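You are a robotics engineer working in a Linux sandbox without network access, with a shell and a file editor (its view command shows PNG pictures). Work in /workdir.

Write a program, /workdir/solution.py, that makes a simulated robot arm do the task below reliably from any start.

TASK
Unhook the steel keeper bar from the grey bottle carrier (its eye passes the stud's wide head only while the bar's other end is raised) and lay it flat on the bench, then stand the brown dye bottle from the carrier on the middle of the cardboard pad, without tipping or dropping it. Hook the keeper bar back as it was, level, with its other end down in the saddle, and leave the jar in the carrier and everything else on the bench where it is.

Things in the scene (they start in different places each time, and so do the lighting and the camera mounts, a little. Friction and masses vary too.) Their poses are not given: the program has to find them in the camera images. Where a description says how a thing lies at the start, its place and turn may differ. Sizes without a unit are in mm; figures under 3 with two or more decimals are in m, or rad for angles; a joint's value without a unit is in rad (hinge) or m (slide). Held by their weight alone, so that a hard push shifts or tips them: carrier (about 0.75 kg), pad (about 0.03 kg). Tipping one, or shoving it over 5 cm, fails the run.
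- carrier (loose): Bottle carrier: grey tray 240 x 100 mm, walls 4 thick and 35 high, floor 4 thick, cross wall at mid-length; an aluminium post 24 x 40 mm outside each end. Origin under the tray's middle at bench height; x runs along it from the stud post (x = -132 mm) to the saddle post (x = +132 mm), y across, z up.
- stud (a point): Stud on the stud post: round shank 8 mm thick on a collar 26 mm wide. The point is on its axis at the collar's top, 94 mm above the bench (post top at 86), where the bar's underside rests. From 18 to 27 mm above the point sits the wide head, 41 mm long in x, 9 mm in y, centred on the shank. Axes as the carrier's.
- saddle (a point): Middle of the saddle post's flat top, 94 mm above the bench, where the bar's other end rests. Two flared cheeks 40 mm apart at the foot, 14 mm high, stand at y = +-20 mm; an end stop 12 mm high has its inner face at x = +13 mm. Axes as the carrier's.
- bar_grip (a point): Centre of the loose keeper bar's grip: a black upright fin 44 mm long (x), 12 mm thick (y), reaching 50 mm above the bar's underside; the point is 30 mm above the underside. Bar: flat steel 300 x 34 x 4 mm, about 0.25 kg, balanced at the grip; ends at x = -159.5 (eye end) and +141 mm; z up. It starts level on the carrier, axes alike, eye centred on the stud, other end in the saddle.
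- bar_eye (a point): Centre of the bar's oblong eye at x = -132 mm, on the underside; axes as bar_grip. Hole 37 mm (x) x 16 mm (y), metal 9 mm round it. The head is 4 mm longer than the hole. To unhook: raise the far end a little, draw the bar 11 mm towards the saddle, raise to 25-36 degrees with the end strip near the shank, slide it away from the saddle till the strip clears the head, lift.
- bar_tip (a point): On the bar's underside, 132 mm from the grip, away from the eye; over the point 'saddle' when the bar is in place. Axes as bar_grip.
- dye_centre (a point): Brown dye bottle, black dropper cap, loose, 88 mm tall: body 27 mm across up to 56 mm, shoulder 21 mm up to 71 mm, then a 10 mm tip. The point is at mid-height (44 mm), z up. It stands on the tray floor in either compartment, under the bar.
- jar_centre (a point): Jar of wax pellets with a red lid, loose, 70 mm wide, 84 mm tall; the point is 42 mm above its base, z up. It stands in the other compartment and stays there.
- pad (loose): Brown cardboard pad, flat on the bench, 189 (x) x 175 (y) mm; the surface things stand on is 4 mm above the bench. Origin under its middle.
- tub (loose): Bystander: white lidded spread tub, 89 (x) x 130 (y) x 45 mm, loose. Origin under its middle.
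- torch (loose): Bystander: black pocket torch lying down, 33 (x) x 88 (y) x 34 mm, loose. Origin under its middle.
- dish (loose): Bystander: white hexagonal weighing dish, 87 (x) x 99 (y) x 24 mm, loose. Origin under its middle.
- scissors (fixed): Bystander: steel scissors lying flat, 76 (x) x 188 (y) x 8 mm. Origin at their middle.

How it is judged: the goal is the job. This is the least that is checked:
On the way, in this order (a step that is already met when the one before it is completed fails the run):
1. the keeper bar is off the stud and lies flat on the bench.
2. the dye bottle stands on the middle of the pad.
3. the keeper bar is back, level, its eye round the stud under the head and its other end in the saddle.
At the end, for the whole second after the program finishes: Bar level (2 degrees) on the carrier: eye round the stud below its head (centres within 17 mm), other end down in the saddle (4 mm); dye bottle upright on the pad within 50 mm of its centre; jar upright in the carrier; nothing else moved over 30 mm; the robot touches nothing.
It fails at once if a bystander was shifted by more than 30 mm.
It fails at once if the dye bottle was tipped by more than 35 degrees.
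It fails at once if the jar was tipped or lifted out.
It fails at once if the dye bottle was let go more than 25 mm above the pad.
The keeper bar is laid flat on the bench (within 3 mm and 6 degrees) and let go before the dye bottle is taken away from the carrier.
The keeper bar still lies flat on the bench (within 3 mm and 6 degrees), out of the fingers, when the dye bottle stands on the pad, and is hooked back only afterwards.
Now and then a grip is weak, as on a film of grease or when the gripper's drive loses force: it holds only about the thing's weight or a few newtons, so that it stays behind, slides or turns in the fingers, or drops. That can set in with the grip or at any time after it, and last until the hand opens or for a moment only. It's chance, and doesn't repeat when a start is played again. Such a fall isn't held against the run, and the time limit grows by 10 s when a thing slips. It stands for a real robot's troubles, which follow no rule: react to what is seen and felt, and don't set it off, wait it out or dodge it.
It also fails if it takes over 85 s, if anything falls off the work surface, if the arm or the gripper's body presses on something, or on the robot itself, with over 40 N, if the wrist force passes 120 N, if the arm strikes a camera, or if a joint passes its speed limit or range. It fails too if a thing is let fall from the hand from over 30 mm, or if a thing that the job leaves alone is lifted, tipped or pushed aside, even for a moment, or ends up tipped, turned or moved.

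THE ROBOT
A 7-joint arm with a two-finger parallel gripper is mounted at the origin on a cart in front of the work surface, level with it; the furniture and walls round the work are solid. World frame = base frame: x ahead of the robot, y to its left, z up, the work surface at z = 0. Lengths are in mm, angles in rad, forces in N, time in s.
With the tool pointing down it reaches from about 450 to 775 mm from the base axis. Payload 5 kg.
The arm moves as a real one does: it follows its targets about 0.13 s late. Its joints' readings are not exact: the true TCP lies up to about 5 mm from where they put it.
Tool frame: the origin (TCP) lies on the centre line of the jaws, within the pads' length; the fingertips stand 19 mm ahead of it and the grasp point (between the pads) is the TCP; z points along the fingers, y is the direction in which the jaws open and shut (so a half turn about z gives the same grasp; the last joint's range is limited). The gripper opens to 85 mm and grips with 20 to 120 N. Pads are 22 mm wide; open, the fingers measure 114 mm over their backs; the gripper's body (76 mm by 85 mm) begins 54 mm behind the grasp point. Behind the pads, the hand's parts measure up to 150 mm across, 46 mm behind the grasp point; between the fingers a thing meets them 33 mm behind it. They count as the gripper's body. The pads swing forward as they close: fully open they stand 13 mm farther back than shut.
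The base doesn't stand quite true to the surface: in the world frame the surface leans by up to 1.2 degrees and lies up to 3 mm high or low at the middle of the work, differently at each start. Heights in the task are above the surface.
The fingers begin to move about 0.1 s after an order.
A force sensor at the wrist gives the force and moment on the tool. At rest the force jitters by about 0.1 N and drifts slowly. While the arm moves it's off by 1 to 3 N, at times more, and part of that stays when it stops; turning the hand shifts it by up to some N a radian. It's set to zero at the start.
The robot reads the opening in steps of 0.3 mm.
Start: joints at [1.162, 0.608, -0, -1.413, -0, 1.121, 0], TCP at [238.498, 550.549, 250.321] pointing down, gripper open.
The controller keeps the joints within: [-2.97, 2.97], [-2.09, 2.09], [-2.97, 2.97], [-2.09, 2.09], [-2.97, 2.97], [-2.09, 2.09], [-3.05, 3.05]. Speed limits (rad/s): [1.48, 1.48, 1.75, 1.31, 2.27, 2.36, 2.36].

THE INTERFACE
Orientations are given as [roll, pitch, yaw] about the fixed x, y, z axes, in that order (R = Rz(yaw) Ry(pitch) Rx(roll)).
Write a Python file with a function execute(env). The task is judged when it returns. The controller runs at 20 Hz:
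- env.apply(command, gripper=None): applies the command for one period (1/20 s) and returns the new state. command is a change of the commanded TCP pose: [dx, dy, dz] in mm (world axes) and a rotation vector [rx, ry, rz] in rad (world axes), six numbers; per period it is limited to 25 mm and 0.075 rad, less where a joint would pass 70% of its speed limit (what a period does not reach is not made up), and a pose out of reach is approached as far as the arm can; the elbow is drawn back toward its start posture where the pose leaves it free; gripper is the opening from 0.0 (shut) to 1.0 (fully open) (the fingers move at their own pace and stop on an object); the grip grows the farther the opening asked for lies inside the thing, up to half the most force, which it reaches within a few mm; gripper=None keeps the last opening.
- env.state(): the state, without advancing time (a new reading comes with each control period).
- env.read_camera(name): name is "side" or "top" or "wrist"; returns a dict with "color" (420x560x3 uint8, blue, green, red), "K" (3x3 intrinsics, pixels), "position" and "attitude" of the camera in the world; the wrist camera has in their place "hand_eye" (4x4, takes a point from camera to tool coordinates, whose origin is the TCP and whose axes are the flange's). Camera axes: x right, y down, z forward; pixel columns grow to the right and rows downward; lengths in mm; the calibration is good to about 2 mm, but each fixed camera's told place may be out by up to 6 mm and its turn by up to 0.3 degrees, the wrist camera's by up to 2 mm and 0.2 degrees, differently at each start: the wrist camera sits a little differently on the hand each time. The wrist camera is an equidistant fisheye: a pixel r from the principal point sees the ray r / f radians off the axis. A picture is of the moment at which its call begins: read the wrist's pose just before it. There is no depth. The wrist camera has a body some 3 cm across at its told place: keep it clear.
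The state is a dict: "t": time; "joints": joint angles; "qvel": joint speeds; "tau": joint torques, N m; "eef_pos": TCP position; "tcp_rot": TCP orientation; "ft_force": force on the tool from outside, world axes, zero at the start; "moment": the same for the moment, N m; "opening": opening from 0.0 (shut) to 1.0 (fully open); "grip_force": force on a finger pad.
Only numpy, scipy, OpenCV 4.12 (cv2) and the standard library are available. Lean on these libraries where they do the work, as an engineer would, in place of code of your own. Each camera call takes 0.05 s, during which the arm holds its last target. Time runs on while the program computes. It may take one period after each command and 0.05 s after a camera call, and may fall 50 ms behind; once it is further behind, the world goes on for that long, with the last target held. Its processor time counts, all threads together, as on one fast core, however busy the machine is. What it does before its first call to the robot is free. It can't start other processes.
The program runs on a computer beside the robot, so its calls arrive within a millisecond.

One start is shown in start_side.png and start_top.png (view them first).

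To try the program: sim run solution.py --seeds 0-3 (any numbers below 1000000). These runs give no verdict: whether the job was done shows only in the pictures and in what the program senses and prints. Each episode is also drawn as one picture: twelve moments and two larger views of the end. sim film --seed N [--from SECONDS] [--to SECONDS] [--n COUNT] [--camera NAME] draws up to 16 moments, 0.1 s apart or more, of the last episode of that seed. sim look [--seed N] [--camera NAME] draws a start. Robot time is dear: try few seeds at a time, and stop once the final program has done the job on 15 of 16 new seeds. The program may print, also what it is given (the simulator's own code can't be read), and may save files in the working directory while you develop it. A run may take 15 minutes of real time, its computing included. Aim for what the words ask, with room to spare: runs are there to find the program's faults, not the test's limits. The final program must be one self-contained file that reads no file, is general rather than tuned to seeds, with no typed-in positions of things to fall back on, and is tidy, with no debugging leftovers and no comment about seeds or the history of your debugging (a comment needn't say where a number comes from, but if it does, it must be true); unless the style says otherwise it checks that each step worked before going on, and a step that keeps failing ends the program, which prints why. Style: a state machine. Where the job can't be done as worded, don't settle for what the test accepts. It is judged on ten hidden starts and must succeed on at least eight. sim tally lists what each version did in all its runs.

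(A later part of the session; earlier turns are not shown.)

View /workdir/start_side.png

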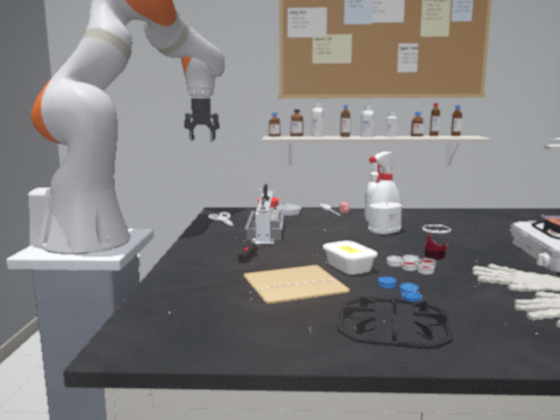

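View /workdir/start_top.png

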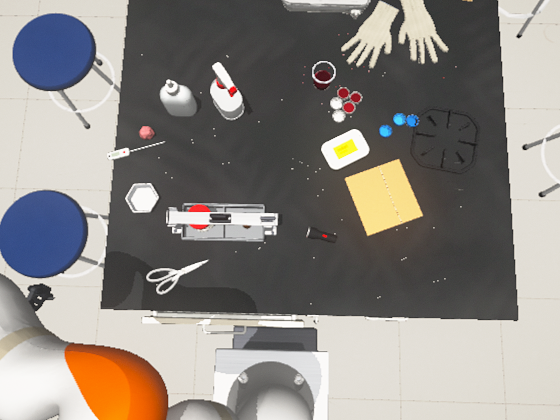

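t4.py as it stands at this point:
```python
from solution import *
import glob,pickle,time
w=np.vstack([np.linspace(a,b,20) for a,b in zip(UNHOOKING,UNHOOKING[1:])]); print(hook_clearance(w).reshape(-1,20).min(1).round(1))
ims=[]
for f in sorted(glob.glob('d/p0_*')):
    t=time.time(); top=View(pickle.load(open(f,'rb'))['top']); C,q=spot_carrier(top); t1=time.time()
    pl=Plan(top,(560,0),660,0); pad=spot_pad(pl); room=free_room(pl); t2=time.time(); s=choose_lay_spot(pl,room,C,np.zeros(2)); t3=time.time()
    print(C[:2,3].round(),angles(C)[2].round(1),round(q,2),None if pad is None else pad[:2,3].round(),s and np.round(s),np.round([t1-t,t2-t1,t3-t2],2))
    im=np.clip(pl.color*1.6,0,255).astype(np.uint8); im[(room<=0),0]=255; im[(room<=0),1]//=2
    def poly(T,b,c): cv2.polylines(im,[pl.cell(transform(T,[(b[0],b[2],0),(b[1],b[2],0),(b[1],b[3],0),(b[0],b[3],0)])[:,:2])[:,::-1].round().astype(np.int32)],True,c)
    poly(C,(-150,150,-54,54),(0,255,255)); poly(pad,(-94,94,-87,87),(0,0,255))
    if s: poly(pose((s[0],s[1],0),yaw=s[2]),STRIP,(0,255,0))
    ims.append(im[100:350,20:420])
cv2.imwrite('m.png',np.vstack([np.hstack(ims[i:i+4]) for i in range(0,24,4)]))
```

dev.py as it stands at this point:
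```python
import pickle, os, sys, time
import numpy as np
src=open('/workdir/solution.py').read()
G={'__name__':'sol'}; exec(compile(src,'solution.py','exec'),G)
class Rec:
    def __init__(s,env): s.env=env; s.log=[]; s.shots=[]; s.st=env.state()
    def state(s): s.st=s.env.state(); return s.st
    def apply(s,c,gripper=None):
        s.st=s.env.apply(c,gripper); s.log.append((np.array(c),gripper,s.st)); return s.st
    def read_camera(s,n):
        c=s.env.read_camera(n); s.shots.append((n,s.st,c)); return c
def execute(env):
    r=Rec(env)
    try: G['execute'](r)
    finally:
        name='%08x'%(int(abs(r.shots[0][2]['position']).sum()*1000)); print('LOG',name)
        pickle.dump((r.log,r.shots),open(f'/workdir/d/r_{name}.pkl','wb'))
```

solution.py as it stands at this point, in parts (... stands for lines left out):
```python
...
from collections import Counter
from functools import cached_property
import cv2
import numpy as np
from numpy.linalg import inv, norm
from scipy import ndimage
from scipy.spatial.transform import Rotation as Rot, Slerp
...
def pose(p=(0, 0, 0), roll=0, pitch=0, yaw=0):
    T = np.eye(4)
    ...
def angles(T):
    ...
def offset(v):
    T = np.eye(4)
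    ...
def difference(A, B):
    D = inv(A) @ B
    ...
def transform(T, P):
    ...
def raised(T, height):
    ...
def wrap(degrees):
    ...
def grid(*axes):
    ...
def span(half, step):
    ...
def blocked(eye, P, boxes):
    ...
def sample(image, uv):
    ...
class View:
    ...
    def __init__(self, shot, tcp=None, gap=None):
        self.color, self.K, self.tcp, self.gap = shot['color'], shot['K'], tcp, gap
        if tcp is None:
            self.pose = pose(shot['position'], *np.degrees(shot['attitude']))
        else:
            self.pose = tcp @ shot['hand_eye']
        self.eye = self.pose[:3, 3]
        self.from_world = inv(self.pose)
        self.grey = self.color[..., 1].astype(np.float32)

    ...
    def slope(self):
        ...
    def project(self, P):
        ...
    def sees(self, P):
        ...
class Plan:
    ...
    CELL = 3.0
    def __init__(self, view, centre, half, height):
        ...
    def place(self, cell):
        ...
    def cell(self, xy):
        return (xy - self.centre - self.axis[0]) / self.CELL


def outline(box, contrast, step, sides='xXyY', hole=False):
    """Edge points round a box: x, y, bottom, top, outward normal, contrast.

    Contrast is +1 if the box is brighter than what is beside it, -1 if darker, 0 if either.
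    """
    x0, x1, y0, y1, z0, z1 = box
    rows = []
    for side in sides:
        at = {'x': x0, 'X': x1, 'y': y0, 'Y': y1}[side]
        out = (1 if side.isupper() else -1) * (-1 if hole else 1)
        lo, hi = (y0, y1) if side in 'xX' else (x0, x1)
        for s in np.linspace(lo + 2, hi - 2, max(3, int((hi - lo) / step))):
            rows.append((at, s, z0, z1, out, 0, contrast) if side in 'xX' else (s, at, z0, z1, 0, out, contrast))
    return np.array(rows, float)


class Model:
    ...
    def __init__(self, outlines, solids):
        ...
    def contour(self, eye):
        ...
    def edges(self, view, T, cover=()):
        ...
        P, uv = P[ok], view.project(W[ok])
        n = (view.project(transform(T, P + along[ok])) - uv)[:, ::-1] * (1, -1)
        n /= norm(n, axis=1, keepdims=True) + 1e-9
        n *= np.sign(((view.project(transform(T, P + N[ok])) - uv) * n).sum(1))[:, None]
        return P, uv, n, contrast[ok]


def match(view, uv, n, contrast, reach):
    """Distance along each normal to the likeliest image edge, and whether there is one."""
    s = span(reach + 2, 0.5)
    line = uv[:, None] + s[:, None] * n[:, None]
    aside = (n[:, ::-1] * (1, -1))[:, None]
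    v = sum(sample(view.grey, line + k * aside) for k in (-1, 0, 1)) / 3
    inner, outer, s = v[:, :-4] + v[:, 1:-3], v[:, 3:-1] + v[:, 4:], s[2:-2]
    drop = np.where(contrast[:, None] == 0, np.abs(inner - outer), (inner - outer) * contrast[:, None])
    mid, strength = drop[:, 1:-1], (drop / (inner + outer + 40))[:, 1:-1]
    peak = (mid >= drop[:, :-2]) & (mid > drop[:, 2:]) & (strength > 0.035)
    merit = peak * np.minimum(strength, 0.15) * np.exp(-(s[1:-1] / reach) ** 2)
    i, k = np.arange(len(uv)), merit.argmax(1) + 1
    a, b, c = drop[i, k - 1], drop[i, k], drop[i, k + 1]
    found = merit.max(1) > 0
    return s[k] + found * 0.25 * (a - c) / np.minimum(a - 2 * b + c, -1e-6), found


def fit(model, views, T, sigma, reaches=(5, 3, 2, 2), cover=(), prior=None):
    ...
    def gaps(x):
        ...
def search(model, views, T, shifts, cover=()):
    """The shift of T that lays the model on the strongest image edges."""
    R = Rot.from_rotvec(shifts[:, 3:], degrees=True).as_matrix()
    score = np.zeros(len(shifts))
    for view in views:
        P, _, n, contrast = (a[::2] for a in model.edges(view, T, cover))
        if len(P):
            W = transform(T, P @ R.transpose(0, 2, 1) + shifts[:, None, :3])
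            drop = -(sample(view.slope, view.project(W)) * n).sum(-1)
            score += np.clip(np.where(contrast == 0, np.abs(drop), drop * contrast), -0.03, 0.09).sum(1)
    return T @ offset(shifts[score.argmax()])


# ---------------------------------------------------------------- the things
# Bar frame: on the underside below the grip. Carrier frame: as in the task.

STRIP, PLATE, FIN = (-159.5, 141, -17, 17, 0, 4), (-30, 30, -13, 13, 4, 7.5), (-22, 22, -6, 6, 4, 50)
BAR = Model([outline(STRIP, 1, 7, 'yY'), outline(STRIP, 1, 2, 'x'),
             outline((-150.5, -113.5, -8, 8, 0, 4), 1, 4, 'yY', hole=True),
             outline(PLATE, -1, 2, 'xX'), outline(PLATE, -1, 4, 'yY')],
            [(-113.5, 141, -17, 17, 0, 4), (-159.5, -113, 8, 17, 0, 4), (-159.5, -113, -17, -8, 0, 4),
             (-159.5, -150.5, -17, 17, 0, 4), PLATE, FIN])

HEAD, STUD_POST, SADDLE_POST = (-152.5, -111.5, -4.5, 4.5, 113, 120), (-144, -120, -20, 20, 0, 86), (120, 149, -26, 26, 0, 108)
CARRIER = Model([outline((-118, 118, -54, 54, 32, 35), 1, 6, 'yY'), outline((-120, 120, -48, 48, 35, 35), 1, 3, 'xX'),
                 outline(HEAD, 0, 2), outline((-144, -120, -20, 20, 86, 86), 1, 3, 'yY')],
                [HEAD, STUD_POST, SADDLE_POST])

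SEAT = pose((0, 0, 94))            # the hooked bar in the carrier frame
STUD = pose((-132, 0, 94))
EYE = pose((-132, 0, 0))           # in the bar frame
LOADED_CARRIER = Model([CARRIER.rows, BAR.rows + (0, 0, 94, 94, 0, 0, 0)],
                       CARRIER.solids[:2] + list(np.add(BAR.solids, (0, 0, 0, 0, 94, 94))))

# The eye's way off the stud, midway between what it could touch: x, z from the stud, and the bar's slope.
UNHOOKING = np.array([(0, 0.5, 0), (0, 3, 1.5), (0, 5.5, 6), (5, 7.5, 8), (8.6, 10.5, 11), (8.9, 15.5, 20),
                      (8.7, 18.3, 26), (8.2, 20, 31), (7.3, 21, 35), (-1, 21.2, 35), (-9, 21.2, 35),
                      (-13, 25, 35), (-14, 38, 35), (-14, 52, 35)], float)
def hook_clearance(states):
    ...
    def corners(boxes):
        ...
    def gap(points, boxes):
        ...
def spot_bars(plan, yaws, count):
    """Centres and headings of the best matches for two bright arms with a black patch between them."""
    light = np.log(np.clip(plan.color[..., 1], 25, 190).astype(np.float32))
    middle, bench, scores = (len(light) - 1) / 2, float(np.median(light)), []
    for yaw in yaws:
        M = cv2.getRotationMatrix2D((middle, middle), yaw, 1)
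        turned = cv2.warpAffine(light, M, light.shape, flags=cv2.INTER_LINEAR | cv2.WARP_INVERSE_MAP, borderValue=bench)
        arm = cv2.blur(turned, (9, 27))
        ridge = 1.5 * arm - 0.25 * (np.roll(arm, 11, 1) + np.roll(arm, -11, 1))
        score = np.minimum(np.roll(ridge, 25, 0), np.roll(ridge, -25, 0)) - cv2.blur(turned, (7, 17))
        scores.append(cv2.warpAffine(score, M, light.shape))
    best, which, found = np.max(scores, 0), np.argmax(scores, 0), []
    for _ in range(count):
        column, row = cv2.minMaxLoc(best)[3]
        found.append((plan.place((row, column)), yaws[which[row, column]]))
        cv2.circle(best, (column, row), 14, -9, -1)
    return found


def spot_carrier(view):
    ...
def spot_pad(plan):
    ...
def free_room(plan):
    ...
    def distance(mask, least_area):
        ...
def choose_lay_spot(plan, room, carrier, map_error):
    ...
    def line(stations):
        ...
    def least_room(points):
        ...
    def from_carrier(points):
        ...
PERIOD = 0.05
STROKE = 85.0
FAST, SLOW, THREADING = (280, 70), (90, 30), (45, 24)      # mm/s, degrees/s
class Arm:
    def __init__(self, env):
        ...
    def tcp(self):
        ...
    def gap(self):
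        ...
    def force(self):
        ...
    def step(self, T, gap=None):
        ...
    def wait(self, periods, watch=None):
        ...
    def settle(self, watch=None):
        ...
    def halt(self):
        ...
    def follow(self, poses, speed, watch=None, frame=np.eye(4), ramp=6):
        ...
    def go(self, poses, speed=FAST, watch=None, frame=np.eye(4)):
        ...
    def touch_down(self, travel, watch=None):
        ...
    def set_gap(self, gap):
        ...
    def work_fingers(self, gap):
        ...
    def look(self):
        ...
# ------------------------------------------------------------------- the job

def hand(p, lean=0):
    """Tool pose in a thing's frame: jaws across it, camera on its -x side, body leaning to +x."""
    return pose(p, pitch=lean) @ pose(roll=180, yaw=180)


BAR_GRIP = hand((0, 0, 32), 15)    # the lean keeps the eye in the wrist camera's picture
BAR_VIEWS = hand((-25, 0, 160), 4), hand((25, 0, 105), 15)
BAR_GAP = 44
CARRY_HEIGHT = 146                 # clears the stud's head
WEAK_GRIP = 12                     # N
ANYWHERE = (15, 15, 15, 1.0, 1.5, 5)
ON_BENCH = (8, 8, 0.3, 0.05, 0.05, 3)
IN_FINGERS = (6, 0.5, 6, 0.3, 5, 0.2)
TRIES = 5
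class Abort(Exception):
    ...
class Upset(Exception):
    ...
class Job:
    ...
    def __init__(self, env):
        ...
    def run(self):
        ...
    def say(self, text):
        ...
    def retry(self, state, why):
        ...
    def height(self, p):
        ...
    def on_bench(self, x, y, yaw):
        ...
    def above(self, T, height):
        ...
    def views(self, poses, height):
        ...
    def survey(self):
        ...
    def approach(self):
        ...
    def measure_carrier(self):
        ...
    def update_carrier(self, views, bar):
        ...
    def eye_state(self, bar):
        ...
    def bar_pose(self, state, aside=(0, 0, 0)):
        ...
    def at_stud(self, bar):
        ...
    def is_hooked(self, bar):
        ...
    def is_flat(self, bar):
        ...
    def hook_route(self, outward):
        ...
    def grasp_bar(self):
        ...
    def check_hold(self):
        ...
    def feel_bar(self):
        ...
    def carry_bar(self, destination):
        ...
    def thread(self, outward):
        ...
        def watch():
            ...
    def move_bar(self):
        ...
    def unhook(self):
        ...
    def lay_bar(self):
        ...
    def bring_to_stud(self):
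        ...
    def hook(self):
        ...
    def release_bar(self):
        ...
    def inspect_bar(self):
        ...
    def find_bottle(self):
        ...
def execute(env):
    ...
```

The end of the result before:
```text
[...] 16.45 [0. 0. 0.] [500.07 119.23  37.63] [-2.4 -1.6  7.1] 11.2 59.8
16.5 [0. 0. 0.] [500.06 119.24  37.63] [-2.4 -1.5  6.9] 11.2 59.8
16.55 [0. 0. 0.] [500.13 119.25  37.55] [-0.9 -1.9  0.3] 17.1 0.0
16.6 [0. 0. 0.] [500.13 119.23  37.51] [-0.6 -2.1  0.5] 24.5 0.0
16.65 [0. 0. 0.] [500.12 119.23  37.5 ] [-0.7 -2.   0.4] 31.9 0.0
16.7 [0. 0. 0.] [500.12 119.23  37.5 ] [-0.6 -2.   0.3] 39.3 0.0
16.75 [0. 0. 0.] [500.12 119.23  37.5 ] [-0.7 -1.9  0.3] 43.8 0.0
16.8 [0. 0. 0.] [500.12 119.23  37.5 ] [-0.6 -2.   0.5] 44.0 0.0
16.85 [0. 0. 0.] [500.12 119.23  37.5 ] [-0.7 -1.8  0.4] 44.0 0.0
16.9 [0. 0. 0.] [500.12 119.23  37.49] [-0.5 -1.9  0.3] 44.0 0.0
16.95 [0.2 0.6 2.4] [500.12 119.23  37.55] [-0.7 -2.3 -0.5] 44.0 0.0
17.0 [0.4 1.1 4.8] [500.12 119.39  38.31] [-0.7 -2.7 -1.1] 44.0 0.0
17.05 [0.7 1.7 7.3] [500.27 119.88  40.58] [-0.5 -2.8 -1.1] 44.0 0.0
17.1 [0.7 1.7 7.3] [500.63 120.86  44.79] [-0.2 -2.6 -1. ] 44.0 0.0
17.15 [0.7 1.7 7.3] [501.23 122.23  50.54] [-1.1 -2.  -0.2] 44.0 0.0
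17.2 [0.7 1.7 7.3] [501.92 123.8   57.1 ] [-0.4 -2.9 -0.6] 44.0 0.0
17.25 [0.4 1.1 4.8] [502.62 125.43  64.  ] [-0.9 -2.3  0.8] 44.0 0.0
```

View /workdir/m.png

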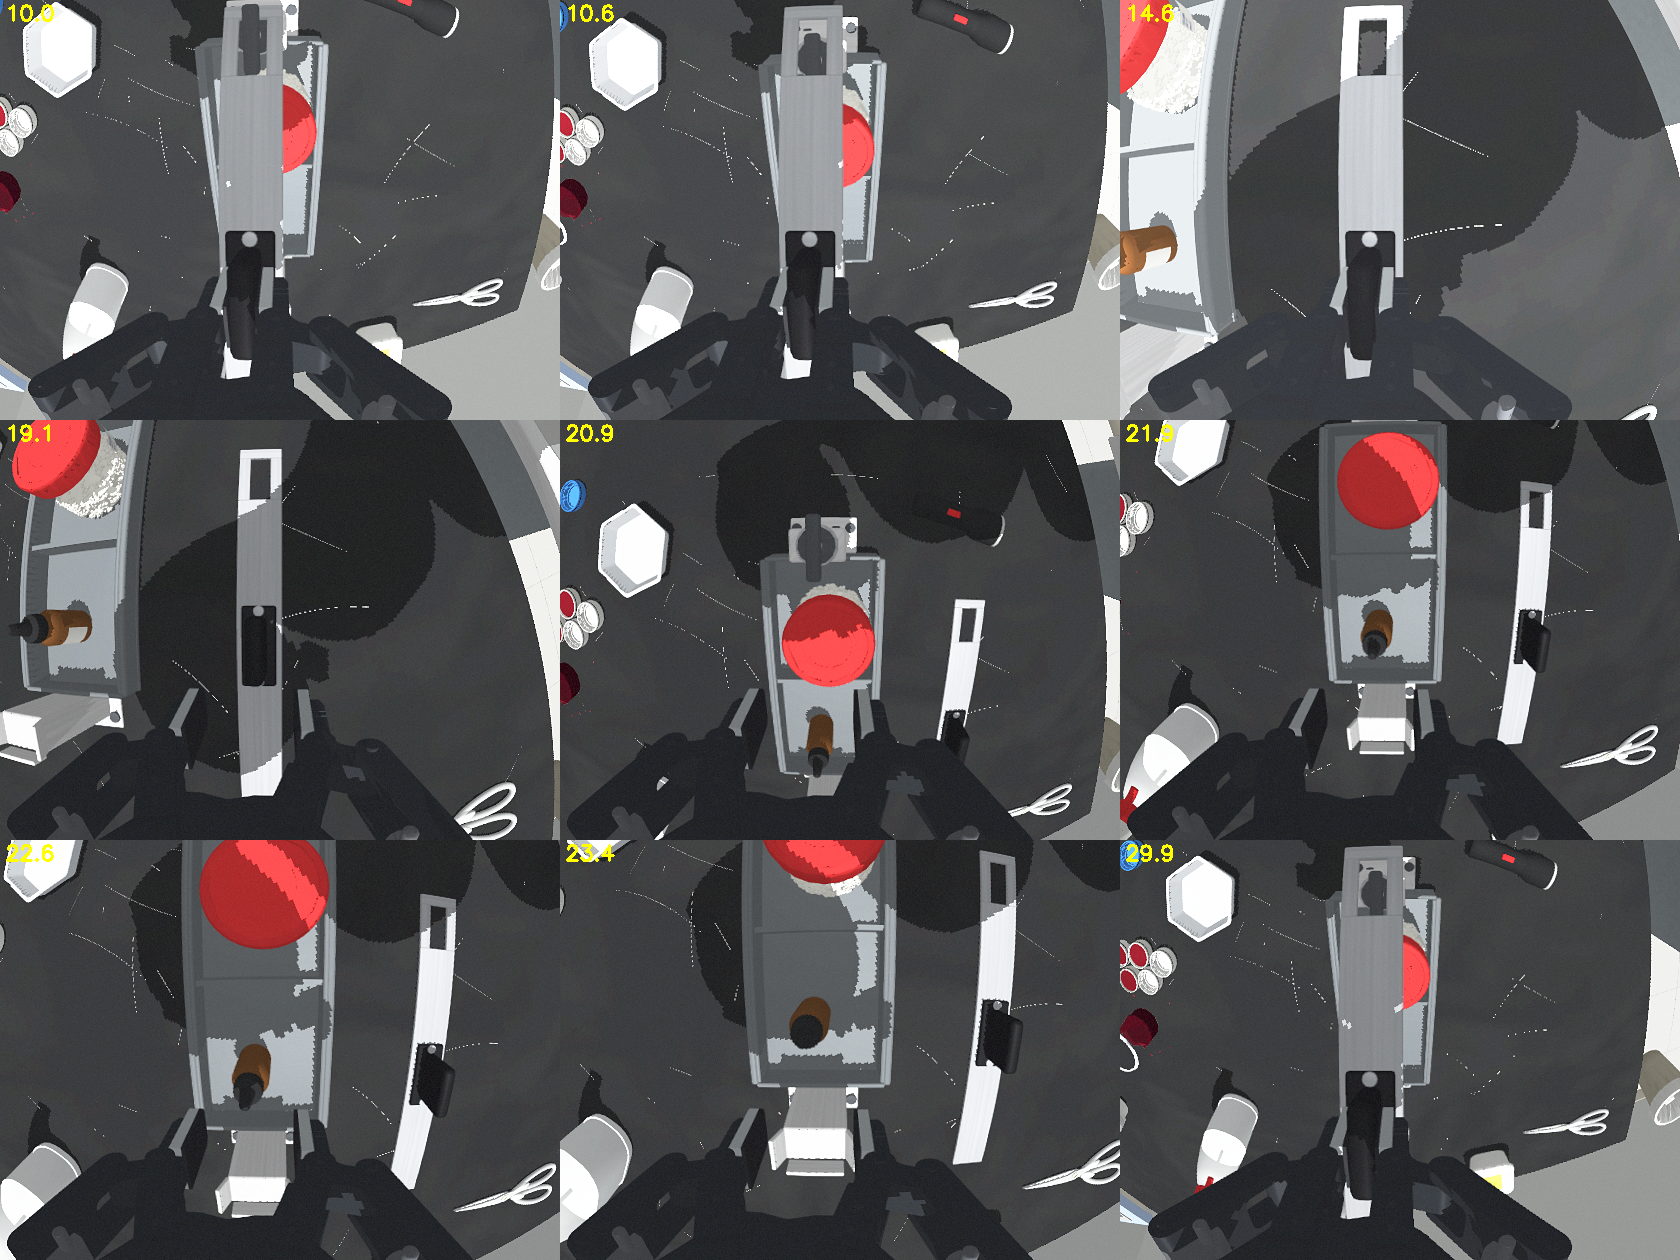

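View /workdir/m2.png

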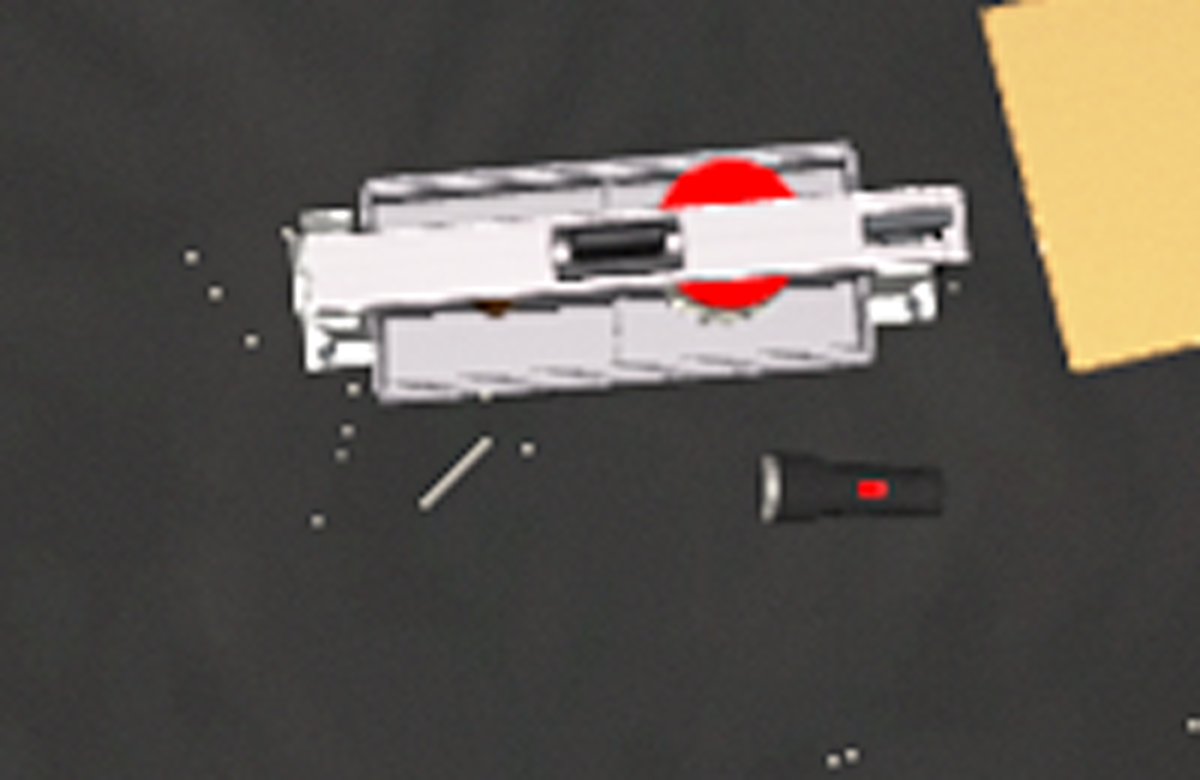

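```bash
cd /workdir; python3 - <<'E'
s=open('solution.py').read()
s=s.replace("self.grey = self.color[..., 1].astype(np.float32)","self.grey = self.color.min(2).astype(np.float32)      # the red lid and the brown glass come out dark")
s=s.replace("    Contrast is +1 if the box is brighter than what is beside it, -1 if darker, 0 if either.","    Contrast runs from +1 (the box is always brighter than what is beside it) to -1 (always darker).")
s=s.replace("drop = np.where(contrast[:, None] == 0, np.abs(inner - outer), (inner - outer) * contrast[:, None])","drop = as_expected(inner - outer, contrast[:, None])")
s=s.replace("np.clip(np.where(contrast == 0, np.abs(drop), drop * contrast), -0.03, 0.09)","np.clip(as_expected(drop, contrast), -0.03, 0.09)")
s=s.replace("def match(",'''class Lathed(Model):
    """A dark thing made of coaxial cylinders (radius, bottom, top)."""

    def __init__(self, cylinders):
        self.cylinders = cylinders
        self.solids = [(-r, r, -r, r, z0, z1) for r, z0, z1 in cylinders]

    def contour(self, eye):
        points, normals, tangents = [], [], []
        for r, z0, z1 in self.cylinders:
            graze = np.arccos(min(1, r / (norm(eye[:2]) + 1e-9)))
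            sides = grid(np.arctan2(eye[1], eye[0]) + np.array([-graze, graze]), np.arange(z0 + 2, z1 - 1, 2.5))
            rims = grid(np.linspace(0, 2 * np.pi, int(3 * r), endpoint=False), (z0, z1))
            for (angle, z), is_rim in ((sides.T, False), (rims.T, True)):
                N = np.c_[np.cos(angle), np.sin(angle), 0 * z]
                points.append(r * N + np.outer(z, (0, 0, 1)))
                normals.append(N)
                tangents.append(np.cross(N, (0, 0, 1)) if is_rim else 0 * N + (0, 0, 1))
        P, N, along = map(np.vstack, (points, normals, tangents))
        middle = np.array([0, 0, 40])
        across = np.cross(along, P - eye)
        across *= (np.sign((across * (N + 0.01 * (P - middle))).sum(1)) / (norm(across, axis=1) + 1e-9))[:, None]
        ray, ok = P + 0.7 * across - eye + 1e-9, np.ones(len(P), bool)
        nearest = -(ray[:, :2] @ eye[:2]) / (ray[:, :2] ** 2).sum(1)
        for r, z0, z1 in self.cylinders:       # keep the points whose line of sight misses every cylinder
            t = np.sort((np.array([z0, z1]) - eye[2]) / ray[:, 2:], axis=1)
            ok &= norm(eye[:2] + np.clip(nearest, t[:, 0], t[:, 1])[:, None] * ray[:, :2], axis=1) > r
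        return P[ok], across[ok], along[ok], np.full(ok.sum(), -0.7)


def as_expected(drop, contrast):
    """A fall in brightness across an edge, counted in full if it has the expected sign."""
    return drop * contrast + np.abs(drop) * (1 - np.abs(contrast))


def match(''')
s=s.replace("outline(STRIP, 1, 7, 'yY')","outline(STRIP, 0.3, 7, 'yY')")
s=s.replace("SEAT = pose((0, 0, 94))","BOTTLE = Lathed([(13.5, 0, 50), (10.5, 56, 71), (4.5, 71, 87)])       # origin under its base\n\nSEAT = pose((0, 0, 94))")
s=s.replace("cv2.blur(turned, (7, 17))","cv2.blur(turned, (5, 13))")
s=s.replace("hand((0, 0, 32), 15)","hand((0, 0, 32), 19)")
open('solution.py','w').write(s)
E
python3 t4.py | cut -c1-40
cat > t5.py <<'E'
from solution import *
import pickle
def load(name):
    L,S=pickle.load(open(f'd/r_{name}.pkl','rb'))
    V=[(s['t'],View(c,pose(s['eef_pos'],*np.degrees(s['tcp_rot'])),s['opening']*85)) for n,s,c in S if n=='wrist']
    return L,lambda t:min(V,key=lambda x:abs(x[0]-t))[1]
def draw(model,view,T,z=3,cover=(),crop=None):
    im=cv2.resize(view.color,None,fx=z,fy=z,interpolation=cv2.INTER_CUBIC)
    P,uv,n,c=model.edges(view,T,cover)
    if len(P):
        d,ok=match(view,uv,n,c,2)
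        for p,dd,o in zip(uv,d,ok):
            cv2.circle(im,tuple(((p+.5)*z-.5).round().astype(int)),2,(0,255,0) if o and abs(dd)<1.2 else (255,0,255),-1)
    if crop:
        im=cv2.getRectSubPix(im,(crop*z,crop*z),tuple(map(float,uv.mean(0)*z)))
    return im
if __name__=='__main__':
    L,V=load('001a2f79')
    C=pose((607.7,-13.1,4.4),0,-.83,68.11)
    vs=[V(t) for t in (19.1,20.9,21.9,22.6,23.4,25.6)]
    T=C@pose((60,0,4)); T=search(BOTTLE,vs[2:4],T,grid(span(40,2),span(30,2),0,0,0,0))
    for v in ([vs[2]],[vs[3]],[vs[4]],vs[2:4],vs):
        U,q=fit(BOTTLE,v,T,(8,8,.3,.1,.1,.01)); print(difference(C,U).round(1),q)
    cv2.imwrite('m.png',np.vstack([np.hstack([draw(BOTTLE,v,U,6,crop=100) for v in vs[i:i+3]]) for i in (0,3)]))
E
python3 t5.py
```

View /workdir/m.png

```text
[0.5 4.1 4.6 4.3 4.4 3.8 3.7 3.7 3.9 4.1
[610. -19.] 67.5 0.85 [ 535. -408.] [510
[594. 136.] 73.9 0.83 [ 540. -441.] [420
[545. -14.] 68.3 0.77 [ 398. -300.] [410
[555. 247.] 75.0 0.71 [ 589. -406.] [630
[568. 182.] 106.8 0.86 [ 450. -234.] [44
[633.  13.] 78.9 0.8 [ 441. -282.] [510.
[558.  70.] 69.1 0.9 [ 385. -292.] [430.
[663. -14.] 83.1 0.81 [ 382. -443.] [530
[520. -23.] 83.8 0.84 [ 452. -493.] [670
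[593. 165.] 70.7 0.93 [ 522. -276.] [420
[522.  42.] 69.8 0.8 [ 534. -244.] [380.
[563.  33.] 110.7 0.85 [ 551. -278.] [69
[596. 161.] 70.6 0.92 [ 566. -430.] [470
[501. 178.] 91.3 0.79 [ 390. -367.] [650
[547.  66.] 71.4 0.89 [ 412. -339.] [400
[592.  69.] 96.9 0.84 [ 401. -404.] [420
[596.  38.] 72.0 0.8 [ 599. -341.] [460.
[521. -31.] 93.8 0.89 [ 583. -321.] [670
[532. -18.] 71.1 0.91 [ 436. -465.] [420
[576. 181.] 79.8 0.89 [ 540. -424.] [380
[613.  43.] 84.4 0.87 [ 578. -292.] [440
[567. 112.] 77.3 0.75 [ 488. -246.] [400
[600.  58.] 103.2 0.8 [ 473. -394.] [420
[574. 127.] 102.6 0.81 [ 504. -466.] [42
[67.5 -5.9  3.9 -0.  -0.   0. ] 0.5238095238095238
[67.7 -6.   4.  -0.  -0.   0. ] 0.5263157894736842
[67.4 -5.9  4.  -0.  -0.   0. ] 0.4782608695652174
[67.7 -6.   3.9 -0.  -0.   0. ] 0.525
[67.4 -6.   4.1 -0.  -0.1  0. ] 0.6475095785440613
```

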